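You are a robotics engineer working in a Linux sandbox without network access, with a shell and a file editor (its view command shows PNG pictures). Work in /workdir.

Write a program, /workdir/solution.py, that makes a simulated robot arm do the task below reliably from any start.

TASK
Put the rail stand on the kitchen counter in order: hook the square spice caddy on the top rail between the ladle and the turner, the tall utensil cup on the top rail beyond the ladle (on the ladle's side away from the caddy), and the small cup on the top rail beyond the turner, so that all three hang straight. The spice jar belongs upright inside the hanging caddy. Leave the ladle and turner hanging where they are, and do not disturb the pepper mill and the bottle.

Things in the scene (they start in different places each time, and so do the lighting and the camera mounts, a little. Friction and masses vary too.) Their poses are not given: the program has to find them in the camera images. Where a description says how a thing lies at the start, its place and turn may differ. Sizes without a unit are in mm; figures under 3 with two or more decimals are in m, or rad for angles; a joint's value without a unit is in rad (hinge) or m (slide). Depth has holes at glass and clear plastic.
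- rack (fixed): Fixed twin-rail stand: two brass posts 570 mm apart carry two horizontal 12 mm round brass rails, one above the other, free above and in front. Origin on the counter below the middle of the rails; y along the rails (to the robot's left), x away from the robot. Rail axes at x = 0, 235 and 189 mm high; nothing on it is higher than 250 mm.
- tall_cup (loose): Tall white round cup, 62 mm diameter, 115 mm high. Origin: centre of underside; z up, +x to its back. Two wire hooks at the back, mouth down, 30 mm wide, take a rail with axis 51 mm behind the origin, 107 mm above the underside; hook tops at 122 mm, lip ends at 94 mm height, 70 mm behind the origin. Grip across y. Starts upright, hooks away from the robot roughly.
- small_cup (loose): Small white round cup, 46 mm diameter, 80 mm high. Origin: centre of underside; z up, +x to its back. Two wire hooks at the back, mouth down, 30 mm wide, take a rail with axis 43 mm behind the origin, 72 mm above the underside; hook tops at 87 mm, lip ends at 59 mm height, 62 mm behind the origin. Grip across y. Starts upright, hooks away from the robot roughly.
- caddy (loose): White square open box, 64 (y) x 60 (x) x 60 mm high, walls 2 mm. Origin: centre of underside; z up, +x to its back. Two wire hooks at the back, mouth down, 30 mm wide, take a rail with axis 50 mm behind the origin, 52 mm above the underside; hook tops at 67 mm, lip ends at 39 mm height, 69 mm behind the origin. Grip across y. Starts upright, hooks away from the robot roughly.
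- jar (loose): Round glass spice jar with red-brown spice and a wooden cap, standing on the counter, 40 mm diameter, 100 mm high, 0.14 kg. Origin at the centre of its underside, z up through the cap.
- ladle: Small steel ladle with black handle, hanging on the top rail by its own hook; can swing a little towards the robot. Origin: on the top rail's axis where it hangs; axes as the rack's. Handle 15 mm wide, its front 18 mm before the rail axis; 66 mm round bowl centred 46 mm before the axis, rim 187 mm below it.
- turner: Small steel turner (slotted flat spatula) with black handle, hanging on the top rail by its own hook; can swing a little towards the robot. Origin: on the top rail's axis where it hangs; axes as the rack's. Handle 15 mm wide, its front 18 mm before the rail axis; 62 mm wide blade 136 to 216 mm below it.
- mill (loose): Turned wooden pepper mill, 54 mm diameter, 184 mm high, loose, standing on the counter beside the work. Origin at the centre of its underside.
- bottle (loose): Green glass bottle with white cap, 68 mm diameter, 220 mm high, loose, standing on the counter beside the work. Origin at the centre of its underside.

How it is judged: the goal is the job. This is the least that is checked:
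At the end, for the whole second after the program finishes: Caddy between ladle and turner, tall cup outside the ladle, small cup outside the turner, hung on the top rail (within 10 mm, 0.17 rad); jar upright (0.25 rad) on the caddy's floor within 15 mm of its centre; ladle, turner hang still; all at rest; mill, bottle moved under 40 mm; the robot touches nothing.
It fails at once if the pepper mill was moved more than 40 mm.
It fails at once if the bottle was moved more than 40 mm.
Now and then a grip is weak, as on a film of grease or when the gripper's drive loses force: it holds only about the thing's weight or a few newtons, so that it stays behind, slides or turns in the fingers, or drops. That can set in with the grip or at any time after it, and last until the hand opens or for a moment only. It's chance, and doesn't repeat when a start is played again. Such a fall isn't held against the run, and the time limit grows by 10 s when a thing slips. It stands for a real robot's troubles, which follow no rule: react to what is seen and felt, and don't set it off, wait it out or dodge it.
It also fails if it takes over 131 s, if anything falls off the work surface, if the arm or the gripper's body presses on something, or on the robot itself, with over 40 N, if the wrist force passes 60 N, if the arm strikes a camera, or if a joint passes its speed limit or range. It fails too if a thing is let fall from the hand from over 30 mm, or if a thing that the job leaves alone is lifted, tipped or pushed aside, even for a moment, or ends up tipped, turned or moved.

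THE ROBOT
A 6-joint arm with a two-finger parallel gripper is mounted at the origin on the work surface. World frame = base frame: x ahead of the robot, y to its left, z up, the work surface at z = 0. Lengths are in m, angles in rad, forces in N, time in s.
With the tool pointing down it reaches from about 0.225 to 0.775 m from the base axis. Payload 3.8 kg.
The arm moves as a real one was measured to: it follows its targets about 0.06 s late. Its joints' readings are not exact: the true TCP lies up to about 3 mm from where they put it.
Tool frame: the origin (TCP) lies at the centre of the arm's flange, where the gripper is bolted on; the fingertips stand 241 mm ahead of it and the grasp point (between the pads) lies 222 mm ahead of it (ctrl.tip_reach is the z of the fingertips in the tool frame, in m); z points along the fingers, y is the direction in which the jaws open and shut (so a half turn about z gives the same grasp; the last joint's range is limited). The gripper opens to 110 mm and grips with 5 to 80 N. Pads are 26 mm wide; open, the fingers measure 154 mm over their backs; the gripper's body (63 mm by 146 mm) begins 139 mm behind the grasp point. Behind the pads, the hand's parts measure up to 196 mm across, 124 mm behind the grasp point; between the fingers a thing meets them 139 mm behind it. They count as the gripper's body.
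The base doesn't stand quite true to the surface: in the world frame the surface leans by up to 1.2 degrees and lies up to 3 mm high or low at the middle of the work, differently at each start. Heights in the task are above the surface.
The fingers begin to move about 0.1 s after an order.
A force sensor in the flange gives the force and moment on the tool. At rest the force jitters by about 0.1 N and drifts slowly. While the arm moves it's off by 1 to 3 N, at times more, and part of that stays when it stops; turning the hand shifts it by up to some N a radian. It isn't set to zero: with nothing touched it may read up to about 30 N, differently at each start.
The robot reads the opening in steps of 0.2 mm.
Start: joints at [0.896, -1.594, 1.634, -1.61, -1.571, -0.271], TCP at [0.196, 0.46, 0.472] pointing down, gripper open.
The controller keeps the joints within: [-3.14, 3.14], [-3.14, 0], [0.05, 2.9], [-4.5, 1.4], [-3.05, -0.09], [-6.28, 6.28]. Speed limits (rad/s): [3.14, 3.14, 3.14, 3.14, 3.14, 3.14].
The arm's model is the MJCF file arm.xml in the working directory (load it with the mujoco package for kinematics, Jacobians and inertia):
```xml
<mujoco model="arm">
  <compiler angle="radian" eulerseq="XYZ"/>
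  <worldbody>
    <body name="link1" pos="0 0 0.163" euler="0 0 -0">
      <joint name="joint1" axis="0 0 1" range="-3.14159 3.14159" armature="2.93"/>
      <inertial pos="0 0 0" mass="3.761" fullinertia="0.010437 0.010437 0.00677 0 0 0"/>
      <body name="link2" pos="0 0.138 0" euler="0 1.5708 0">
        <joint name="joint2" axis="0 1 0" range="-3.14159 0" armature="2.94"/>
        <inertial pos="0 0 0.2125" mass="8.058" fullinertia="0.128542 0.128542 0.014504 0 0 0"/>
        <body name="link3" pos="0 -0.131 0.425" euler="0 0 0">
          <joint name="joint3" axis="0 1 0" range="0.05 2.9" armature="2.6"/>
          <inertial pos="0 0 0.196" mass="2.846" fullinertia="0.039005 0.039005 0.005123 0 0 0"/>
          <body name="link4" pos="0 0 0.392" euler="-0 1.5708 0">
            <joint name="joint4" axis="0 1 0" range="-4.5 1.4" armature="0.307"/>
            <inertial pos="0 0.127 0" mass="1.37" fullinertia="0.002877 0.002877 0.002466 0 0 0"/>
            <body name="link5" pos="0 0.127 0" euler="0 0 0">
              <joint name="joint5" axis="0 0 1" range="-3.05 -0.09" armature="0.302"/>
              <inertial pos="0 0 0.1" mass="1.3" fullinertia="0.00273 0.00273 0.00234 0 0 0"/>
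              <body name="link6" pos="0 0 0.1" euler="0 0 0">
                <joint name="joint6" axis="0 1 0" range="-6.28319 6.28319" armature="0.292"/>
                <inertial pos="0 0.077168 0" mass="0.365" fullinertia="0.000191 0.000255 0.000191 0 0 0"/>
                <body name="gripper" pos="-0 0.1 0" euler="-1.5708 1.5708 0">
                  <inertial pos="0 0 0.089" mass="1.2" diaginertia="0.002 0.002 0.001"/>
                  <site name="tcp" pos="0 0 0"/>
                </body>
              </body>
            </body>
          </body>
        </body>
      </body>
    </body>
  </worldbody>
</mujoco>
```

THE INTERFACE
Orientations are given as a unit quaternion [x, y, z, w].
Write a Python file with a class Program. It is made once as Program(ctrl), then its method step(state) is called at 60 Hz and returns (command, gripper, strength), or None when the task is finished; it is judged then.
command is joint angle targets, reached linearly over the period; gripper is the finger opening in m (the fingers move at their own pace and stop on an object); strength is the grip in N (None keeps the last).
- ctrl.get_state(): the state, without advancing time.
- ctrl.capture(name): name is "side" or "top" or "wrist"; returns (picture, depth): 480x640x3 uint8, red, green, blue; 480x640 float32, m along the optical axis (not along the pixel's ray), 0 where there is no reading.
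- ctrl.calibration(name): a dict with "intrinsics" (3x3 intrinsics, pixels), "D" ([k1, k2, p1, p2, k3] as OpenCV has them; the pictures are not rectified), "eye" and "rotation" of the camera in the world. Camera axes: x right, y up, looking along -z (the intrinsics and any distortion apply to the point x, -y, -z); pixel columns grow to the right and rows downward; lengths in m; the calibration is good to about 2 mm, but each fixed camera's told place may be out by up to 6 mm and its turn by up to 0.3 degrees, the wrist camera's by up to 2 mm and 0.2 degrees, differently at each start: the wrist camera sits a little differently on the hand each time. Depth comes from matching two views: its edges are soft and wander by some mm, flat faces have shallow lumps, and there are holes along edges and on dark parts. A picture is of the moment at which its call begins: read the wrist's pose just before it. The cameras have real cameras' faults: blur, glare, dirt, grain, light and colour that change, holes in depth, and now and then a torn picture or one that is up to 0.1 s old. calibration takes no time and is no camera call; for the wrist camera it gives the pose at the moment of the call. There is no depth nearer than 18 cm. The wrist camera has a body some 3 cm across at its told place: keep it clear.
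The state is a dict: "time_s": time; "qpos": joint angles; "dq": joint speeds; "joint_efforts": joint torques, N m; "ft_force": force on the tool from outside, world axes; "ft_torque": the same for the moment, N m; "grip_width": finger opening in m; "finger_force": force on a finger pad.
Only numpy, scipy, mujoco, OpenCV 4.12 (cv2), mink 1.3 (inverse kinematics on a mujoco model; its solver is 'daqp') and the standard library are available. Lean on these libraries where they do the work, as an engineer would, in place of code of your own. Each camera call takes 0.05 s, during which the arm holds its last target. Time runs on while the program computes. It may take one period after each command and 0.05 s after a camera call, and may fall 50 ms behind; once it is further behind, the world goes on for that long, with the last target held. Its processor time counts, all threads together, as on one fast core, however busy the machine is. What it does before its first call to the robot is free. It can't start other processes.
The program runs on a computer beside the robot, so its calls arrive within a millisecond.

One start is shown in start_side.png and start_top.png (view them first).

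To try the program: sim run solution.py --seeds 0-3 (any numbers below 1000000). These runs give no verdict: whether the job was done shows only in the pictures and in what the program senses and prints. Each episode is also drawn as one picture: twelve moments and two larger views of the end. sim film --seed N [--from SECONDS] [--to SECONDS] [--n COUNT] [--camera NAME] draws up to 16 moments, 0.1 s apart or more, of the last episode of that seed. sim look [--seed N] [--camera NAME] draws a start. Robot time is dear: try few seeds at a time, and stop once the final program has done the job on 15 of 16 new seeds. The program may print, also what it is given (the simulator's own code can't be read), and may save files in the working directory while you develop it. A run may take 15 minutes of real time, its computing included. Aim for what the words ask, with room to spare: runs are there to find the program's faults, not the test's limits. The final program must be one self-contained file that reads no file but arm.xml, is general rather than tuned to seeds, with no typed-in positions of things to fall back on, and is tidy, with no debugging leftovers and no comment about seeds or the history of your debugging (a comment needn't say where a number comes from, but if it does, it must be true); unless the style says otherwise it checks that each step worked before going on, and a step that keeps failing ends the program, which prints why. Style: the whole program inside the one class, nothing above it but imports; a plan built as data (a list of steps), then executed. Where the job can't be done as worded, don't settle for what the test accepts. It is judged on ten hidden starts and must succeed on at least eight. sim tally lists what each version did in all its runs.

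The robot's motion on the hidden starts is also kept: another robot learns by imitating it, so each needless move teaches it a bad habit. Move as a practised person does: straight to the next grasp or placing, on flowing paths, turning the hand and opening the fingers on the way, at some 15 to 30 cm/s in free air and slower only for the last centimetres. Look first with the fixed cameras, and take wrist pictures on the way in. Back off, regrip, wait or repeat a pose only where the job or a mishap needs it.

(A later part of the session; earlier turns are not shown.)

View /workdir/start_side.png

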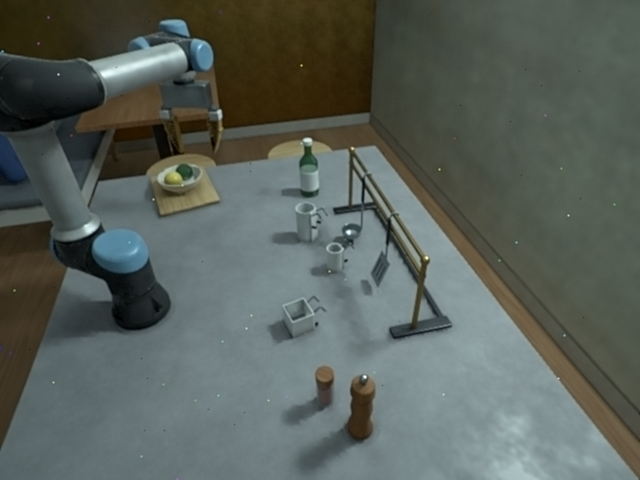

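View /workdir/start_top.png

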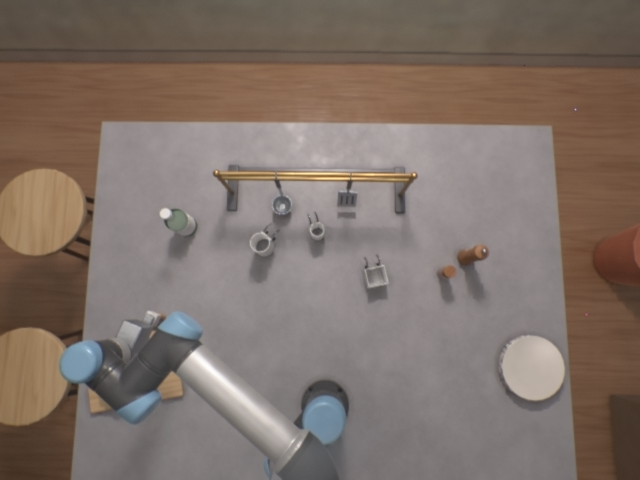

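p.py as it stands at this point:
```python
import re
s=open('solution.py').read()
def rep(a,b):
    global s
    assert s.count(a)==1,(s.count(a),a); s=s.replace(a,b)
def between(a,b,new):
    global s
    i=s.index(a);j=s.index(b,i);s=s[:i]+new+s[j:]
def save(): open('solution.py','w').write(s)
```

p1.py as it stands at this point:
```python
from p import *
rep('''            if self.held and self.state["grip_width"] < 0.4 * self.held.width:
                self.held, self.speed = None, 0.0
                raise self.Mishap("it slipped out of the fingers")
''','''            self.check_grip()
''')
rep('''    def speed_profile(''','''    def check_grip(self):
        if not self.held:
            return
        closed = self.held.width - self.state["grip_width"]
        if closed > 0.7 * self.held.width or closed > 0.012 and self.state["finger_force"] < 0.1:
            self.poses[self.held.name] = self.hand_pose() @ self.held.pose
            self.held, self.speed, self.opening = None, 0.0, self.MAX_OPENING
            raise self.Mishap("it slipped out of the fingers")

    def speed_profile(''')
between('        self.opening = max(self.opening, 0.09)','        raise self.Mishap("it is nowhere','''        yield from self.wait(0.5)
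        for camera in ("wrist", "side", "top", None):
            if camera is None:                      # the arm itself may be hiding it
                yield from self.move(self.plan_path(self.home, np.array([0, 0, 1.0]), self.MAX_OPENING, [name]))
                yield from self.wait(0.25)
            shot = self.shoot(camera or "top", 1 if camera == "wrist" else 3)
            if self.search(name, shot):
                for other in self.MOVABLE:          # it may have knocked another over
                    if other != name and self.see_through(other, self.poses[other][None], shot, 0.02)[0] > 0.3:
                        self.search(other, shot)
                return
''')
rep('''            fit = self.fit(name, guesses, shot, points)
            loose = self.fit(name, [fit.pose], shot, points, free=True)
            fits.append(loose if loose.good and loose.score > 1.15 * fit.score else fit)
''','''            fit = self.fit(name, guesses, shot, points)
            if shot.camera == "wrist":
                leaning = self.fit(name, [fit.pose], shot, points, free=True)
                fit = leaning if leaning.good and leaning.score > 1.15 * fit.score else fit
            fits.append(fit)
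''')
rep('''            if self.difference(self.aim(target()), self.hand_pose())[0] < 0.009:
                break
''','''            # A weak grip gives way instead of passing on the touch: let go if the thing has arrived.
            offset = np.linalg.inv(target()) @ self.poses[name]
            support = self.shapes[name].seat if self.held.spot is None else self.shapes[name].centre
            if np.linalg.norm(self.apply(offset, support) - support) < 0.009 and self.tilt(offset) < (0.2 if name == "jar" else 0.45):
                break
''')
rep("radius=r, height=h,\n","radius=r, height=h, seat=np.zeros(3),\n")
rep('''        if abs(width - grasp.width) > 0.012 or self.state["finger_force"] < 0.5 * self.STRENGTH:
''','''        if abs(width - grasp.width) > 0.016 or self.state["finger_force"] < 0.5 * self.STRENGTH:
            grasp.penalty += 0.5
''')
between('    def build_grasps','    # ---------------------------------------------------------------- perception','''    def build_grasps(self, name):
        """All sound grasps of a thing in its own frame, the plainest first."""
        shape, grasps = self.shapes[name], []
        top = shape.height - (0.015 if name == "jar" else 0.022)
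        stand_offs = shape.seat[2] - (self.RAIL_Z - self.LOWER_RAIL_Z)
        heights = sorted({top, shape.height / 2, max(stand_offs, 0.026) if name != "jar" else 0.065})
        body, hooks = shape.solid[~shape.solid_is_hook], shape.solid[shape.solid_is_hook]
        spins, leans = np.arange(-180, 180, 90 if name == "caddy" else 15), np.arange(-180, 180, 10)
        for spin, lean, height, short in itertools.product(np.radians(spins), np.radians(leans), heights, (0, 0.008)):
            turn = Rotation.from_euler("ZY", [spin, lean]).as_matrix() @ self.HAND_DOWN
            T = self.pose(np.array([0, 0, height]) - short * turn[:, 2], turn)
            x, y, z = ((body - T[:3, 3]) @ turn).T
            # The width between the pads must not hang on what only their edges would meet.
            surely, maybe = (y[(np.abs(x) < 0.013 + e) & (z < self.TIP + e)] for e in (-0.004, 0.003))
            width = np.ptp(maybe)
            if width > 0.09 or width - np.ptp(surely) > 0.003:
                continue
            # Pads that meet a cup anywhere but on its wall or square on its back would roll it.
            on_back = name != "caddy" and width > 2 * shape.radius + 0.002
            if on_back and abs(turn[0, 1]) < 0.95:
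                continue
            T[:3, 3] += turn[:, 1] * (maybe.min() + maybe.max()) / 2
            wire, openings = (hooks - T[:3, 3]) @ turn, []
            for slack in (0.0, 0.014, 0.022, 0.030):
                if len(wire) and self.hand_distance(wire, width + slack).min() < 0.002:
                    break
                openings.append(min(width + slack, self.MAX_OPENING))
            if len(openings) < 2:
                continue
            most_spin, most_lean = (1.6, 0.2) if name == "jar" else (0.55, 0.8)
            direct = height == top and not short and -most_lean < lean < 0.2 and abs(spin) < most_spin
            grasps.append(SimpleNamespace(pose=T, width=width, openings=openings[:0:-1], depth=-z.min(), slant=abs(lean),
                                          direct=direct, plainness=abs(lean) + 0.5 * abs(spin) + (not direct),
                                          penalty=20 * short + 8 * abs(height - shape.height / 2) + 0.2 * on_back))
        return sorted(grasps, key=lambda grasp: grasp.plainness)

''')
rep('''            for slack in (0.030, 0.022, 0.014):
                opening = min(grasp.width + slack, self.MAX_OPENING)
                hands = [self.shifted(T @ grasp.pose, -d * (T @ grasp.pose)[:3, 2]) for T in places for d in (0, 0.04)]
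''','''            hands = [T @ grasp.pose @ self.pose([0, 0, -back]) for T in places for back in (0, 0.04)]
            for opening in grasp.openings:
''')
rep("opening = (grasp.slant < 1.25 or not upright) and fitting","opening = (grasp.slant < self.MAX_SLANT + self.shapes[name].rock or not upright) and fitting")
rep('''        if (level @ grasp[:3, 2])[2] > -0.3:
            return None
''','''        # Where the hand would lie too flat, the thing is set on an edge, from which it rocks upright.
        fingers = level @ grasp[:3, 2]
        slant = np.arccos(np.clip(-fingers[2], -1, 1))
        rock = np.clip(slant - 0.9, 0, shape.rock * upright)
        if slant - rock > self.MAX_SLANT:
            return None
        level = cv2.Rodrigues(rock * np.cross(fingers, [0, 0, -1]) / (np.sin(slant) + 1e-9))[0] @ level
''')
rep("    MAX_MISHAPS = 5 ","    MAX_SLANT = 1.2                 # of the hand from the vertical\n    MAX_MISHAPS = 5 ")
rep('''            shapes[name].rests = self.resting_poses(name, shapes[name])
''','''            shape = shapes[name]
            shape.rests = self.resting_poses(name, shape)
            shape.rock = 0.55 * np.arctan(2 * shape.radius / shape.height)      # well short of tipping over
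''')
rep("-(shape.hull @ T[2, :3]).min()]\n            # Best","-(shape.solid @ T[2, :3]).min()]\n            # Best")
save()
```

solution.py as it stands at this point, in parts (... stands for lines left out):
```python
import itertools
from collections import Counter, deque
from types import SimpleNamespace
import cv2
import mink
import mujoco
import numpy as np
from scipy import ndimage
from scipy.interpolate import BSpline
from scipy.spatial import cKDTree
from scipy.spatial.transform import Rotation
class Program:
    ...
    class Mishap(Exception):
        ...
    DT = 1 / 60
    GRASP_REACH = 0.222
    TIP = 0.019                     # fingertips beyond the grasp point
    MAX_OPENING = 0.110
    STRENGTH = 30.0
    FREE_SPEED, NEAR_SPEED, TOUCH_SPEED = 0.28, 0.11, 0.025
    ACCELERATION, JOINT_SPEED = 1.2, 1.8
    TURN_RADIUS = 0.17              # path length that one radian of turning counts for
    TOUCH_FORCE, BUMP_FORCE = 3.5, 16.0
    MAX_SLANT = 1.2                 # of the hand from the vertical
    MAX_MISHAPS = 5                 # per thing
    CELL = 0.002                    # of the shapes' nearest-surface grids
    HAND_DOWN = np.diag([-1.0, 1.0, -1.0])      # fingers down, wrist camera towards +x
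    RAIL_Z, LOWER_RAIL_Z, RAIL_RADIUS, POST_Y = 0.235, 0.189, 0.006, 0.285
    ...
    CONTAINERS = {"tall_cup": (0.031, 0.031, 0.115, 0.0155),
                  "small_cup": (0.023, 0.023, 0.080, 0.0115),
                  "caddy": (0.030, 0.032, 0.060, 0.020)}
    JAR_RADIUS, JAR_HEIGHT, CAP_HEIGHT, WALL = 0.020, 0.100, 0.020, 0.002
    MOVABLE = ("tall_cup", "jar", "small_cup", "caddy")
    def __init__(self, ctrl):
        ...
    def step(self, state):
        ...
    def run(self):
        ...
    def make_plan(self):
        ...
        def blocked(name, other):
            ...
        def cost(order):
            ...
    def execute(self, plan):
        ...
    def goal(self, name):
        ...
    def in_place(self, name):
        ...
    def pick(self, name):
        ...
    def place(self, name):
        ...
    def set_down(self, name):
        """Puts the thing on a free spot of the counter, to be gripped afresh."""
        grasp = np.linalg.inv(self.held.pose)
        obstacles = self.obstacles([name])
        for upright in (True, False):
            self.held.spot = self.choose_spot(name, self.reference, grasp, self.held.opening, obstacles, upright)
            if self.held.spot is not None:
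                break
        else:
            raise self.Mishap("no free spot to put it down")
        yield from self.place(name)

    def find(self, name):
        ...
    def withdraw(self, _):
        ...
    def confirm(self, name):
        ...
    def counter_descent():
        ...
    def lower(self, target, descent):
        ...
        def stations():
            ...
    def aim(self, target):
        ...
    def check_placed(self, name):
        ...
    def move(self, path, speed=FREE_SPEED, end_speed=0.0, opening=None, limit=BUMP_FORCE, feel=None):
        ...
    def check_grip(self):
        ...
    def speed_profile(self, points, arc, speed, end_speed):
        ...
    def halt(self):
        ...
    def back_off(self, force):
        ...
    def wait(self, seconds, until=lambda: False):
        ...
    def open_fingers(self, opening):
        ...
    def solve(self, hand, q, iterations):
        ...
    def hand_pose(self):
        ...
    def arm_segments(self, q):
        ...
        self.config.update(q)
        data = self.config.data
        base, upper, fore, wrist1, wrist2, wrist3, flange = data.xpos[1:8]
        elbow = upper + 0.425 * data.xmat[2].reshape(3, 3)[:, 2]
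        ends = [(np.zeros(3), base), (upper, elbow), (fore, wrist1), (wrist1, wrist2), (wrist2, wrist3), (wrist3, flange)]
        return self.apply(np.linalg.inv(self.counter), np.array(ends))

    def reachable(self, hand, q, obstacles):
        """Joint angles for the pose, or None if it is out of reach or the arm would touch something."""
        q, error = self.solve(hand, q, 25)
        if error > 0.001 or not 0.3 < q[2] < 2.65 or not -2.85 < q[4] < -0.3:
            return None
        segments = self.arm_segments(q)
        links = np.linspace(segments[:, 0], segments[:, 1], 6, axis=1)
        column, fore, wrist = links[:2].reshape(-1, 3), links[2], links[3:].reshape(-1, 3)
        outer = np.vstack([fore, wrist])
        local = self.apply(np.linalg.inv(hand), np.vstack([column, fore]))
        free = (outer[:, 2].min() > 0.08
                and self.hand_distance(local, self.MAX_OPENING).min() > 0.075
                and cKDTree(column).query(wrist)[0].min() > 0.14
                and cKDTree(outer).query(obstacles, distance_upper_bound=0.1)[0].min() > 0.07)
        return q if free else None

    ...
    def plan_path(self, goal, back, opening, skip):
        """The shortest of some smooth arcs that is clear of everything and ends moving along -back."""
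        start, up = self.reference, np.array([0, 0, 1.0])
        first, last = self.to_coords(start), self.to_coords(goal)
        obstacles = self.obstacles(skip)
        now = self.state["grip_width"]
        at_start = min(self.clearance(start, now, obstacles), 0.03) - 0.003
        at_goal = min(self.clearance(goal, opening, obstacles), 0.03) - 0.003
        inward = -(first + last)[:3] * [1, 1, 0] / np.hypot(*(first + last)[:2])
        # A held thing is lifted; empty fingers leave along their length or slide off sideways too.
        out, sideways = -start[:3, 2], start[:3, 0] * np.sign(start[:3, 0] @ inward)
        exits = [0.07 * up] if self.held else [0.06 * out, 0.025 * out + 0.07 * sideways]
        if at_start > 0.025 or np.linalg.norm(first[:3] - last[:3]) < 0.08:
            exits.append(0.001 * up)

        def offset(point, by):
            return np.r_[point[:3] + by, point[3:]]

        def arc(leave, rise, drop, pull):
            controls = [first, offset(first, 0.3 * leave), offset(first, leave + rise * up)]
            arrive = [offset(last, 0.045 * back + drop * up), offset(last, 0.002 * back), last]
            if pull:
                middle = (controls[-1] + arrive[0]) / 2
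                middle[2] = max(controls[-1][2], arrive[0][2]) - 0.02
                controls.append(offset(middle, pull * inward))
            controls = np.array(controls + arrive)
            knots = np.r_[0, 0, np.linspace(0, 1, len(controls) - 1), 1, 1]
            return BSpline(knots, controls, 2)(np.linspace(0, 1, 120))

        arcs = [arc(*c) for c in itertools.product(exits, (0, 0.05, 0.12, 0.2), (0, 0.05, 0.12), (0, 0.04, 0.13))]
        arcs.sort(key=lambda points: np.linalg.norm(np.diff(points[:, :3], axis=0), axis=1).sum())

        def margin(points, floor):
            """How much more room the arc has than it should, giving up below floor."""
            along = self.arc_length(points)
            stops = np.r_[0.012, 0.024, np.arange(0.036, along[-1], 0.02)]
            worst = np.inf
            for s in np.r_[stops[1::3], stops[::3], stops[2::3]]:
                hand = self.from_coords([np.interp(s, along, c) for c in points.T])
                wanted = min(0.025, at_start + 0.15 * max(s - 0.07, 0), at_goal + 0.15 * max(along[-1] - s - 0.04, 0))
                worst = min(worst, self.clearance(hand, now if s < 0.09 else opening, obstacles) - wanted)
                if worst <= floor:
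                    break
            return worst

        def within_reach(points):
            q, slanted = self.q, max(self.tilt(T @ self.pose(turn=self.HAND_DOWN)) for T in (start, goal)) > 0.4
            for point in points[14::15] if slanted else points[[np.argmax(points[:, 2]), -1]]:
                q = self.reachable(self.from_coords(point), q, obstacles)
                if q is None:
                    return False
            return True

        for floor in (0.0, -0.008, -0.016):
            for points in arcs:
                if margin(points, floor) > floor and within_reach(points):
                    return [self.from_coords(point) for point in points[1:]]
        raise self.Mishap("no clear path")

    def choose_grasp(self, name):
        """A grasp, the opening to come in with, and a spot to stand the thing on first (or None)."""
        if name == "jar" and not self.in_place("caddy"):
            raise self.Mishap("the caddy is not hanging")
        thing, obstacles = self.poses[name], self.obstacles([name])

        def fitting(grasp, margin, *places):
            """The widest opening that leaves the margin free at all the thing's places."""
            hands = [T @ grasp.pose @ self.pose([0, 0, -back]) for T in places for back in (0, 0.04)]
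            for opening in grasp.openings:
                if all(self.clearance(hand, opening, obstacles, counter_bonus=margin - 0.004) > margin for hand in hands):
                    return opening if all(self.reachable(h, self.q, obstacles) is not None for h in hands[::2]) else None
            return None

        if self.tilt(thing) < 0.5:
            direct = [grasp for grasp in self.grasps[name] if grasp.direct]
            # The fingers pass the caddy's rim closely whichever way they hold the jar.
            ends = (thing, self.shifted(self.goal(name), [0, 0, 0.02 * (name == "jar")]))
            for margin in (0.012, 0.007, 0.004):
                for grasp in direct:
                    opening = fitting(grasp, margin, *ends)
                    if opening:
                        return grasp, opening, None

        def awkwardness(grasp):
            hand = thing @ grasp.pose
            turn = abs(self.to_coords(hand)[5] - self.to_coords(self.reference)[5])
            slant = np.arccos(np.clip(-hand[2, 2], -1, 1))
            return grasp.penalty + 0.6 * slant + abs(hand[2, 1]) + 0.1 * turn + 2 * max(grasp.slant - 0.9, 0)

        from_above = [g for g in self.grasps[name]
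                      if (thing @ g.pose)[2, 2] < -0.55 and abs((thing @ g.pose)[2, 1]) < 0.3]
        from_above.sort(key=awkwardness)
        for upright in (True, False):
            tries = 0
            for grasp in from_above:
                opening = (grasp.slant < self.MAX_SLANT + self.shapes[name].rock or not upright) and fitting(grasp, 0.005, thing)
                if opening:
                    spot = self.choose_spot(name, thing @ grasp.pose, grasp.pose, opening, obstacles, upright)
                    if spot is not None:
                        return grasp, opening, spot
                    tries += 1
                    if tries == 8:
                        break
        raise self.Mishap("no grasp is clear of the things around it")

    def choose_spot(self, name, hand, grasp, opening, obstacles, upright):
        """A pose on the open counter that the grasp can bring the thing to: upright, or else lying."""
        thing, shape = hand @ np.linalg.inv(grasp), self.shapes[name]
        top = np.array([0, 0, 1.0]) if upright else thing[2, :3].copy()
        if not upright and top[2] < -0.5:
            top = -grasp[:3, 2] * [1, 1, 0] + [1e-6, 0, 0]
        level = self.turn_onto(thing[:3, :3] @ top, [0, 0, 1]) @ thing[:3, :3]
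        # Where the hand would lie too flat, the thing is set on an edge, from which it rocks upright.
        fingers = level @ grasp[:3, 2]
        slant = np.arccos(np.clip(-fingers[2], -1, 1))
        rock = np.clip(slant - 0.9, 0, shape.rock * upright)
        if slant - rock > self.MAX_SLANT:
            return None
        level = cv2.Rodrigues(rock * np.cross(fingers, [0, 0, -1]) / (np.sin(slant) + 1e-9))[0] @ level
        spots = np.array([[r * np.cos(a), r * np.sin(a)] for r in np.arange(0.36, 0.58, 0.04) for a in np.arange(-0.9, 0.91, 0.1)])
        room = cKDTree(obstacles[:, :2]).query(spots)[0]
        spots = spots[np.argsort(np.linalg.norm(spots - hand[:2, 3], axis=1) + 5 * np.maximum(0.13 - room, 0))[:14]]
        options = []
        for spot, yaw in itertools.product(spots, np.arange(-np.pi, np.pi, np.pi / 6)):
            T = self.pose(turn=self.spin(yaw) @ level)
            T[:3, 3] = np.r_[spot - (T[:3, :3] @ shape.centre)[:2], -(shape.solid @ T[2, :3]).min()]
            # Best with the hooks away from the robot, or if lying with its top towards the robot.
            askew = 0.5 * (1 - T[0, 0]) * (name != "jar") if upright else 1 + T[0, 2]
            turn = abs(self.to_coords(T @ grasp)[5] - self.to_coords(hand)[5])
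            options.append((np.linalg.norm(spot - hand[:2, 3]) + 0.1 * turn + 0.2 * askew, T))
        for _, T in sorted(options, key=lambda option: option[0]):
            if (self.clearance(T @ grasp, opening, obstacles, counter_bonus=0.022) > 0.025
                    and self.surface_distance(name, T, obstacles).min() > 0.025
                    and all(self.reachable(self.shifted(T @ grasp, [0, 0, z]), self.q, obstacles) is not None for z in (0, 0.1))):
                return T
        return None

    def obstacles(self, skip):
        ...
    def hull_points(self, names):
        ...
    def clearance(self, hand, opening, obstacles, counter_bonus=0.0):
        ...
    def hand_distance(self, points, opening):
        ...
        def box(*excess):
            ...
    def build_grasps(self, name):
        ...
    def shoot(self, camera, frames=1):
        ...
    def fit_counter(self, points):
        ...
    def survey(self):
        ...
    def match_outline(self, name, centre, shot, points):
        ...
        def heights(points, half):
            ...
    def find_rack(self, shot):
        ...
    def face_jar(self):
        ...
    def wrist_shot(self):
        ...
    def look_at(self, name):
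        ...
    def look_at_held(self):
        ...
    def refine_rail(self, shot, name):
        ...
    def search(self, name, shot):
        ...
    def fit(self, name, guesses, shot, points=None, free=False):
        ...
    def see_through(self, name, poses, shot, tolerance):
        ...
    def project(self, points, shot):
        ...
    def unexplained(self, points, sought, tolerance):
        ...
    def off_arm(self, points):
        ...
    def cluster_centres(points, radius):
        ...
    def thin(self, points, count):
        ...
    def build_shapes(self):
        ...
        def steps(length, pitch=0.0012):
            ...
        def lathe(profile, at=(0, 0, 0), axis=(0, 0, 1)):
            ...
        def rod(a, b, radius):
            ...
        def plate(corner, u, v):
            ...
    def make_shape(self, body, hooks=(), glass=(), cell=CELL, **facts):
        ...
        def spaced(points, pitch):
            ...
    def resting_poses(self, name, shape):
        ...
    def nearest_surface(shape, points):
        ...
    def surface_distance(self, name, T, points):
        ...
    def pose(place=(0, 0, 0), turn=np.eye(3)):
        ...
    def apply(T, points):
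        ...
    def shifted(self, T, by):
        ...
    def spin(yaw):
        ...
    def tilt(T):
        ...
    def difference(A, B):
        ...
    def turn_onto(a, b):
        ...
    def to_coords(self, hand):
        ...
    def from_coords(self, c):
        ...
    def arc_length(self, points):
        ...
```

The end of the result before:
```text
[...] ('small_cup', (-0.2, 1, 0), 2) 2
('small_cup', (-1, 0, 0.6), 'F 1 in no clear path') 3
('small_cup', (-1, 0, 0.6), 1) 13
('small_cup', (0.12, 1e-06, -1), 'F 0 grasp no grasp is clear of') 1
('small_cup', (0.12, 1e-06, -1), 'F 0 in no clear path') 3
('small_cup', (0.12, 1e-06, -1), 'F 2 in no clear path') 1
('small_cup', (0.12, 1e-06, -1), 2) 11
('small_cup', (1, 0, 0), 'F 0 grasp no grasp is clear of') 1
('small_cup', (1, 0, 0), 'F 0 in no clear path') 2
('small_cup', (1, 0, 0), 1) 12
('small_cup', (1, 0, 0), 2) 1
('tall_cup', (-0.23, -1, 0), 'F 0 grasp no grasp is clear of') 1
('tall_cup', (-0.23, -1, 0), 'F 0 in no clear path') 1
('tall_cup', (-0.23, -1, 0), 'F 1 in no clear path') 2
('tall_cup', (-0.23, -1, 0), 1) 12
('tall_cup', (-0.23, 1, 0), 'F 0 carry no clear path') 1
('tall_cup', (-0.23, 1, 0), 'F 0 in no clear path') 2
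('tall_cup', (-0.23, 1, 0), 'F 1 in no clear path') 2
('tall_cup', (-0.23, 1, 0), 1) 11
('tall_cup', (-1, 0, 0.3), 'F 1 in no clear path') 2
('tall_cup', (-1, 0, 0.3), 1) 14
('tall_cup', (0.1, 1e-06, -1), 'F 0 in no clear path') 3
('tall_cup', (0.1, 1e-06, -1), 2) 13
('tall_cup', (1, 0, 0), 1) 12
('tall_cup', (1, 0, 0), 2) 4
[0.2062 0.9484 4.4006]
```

```bash
cd /workdir; cat > p1.py <<'E'
from p import *
rep("leans), heights, (0, 0.008)):","leans), heights, (0, 0.007, 0.012)):")
rep("[0.06 * out, 0.025 * out + 0.07 * sideways]","[0.06 * out, 0.025 * out + 0.07 * sideways, 0.02 * out + 0.07 * up]")
rep('''            hands = [T @ grasp.pose @ self.pose([0, 0, -back]) for T in places for back in (0, 0.04)]
''','''            hands = [T @ grasp.pose @ self.pose([0, 0, -back]) for T in places for back in (0, 0.04, 0.11)]
''')
rep("is not None for h in hands[::2]) else None","is not None for h in hands) else None")
rep('''                    and all(self.reachable(self.shifted(T @ grasp, [0, 0, z]), self.q, obstacles) is not None for z in (0, 0.1))):''',
'''                    and all(self.reachable(H, self.q, obstacles) is not None for H in
                            (T @ grasp, self.shifted(T @ grasp, [0, 0, 0.1]), T @ grasp @ self.pose([0, 0, -0.06])))):''')
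rep("def reachable(self, hand, q, obstacles):","def reachable(self, hand, q, obstacles, spare=0.015):")
between("        if error > 0.001 or not 0.3","            return None\n        segments","        if error > 0.001 or not 0.15 + 10 * spare < q[2] < 2.8 - 10 * spare or abs(q[4] + np.pi / 2) > 1.4 - 10 * spare:\n")
between("        free = (outer[:, 2]","        return q if free","""        free = (outer[:, 2].min() > 0.07 + spare
                and self.hand_distance(local, self.MAX_OPENING).min() > 0.068 + spare
                and cKDTree(column).query(wrist)[0].min() > 0.13 + spare
                and cKDTree(outer).query(obstacles, distance_upper_bound=0.1)[0].min() > 0.055 + spare)
""")
rep("self.reachable(self.from_coords(point), q, obstacles)","self.reachable(self.from_coords(point), q, obstacles, spare=0.0)")
rep("fitting(grasp, 0.005, thing)","fitting(grasp, margin, thing)")
rep("        for upright in (True, False):\n            tries = 0","        for margin, upright in ((0.006, True), (0.006, False), (0.002, True), (0.002, False)):\n            tries = 0")
save()
E
python p1.py; sed -i 's/,T\[:2,2\])$/,T[:2,2],"near %.0f"%(1e3*P.surface_distance(n,T,P.obstacles([n])).min()),round(P.tilt(P.reference@P.pose(turn=P.HAND_DOWN)),2))/' offr.py; OMP_NUM_THREADS=1 OPENBLAS_NUM_THREADS=1 python offr.py | grep -v "^("
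```

```text
5.4348554611206055 {'tall_cup': (3318, 30), 'jar': (7776, 39), 'small_cup': (2760, 26), 'caddy': (866, 6)}
jar (1, 0, 0) 0 grasp no grasp is clear of the things around it [-0.1478  0.1518] [-0.9982 -0.0596] near 17 0.0
jar (0, 1e-06, -1) 0 grasp no grasp is clear of the things around it [-0.2337  0.2131] [-0.  0.] near 91 0.0
caddy (1, 0, 0) 0 grasp no grasp is clear of the things around it [-0.1984  0.1579] [0.8955 0.445 ] near 14 0.0
caddy (0, 1, 0) 0 grasp no grasp is clear of the things around it [-0.0951  0.1747] [0.1784 0.984 ] near 8 0.0
jar (1, 0, 0) 0 grasp no grasp is clear of the things around it [-0.0934 -0.1492] [-0.2348  0.972 ] near 11 0.0
jar (0, 1e-06, -1) 0 grasp no grasp is clear of the things around it [-0.1442  0.0669] [0. 0.] near 73 0.0
jar (0, 1e-06, -1) 0 grasp no grasp is clear of the things around it [-0.2183  0.2712] [ 0. -0.] near 86 0.0
small_cup (-0.2, 1, 0) 0 grasp no grasp is clear of the things around it [-0.1779 -0.2438] [-0.808   0.5892] near 8 0.0
jar (0, 1e-06, -1) 0 grasp no grasp is clear of the things around it [-0.1793  0.026 ] [-0.  0.] near 126 0.0
jar (0, 1e-06, -1) 0 grasp no grasp is clear of the things around it [-0.2255  0.2795] [-0. -0.] near 41 0.0
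small_cup (-0.2, -1, 0) 0 grasp no grasp is clear of the things around it [-0.1567 -0.1361] [-0.9794 -0.2017] near 20 0.0
caddy (0, -1, 0) 0 grasp no grasp is clear of the things around it [-0.0669 -0.2056] [ 0.8663 -0.4995] near 13 0.0
caddy (0, -1, 0) 3 carry loop [-0.106  -0.0633] [ 0.8525 -0.5227] near 16 0.0
jar (1, 0, 0) 0 grasp no grasp is clear of the things around it [-0.1652  0.0209] [0.646  0.7633] near 22 0.0
jar (0, 1e-06, -1) 0 grasp no grasp is clear of the things around it [-0.1304 -0.0007] [-0. -0.] near 14 0.0
caddy (0, 1, 0) 0 grasp no grasp is clear of the things around it [-0.243   0.1621] [-0.9965  0.0831] near 15 0.0
jar (1, 0, 0) 0 grasp no grasp is clear of the things around it [-0.1608  0.1381] [ 0.913  -0.4079] near 26 0.0
caddy (1, 0, 0) 0 grasp no grasp is clear of the things around it [-0.2026  0.1807] [ 0.4295 -0.903 ] near 13 0.0
caddy (0, -1, 0) 0 grasp no grasp is clear of the things around it [-0.0893 -0.0225] [-0.2528 -0.9675] near 28 0.0
small_cup (0.12, 1e-06, -1) 0 grasp no grasp is clear of the things around it [-0.239  -0.1645] [ 0.027  -0.1161] near 78 0.0
caddy (0, -1, 0) 0 grasp no grasp is clear of the things around it [-0.1783  0.1545] [-0.9999 -0.0121] near 22 0.0
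jar (0, 1e-06, -1) 0 grasp no grasp is clear of the things around it [-0.1537 -0.1884] [-0.  0.] near 77 0.0
jar (0, 1e-06, -1) 0 grasp no grasp is clear of the things around it [-0.073   0.0328] [0. 0.] near 45 0.0
jar (0, 1e-06, -1) 0 grasp no grasp is clear of the things around it [-0.1222  0.1963] [ 0. -0.] near 63 0.0
jar (0, 1e-06, -1) 0 grasp no grasp is clear of the things around it [-0.1166  0.2124] [ 0. -0.] near 60 0.0
[0.2433 0.7623 2.544 ]
```

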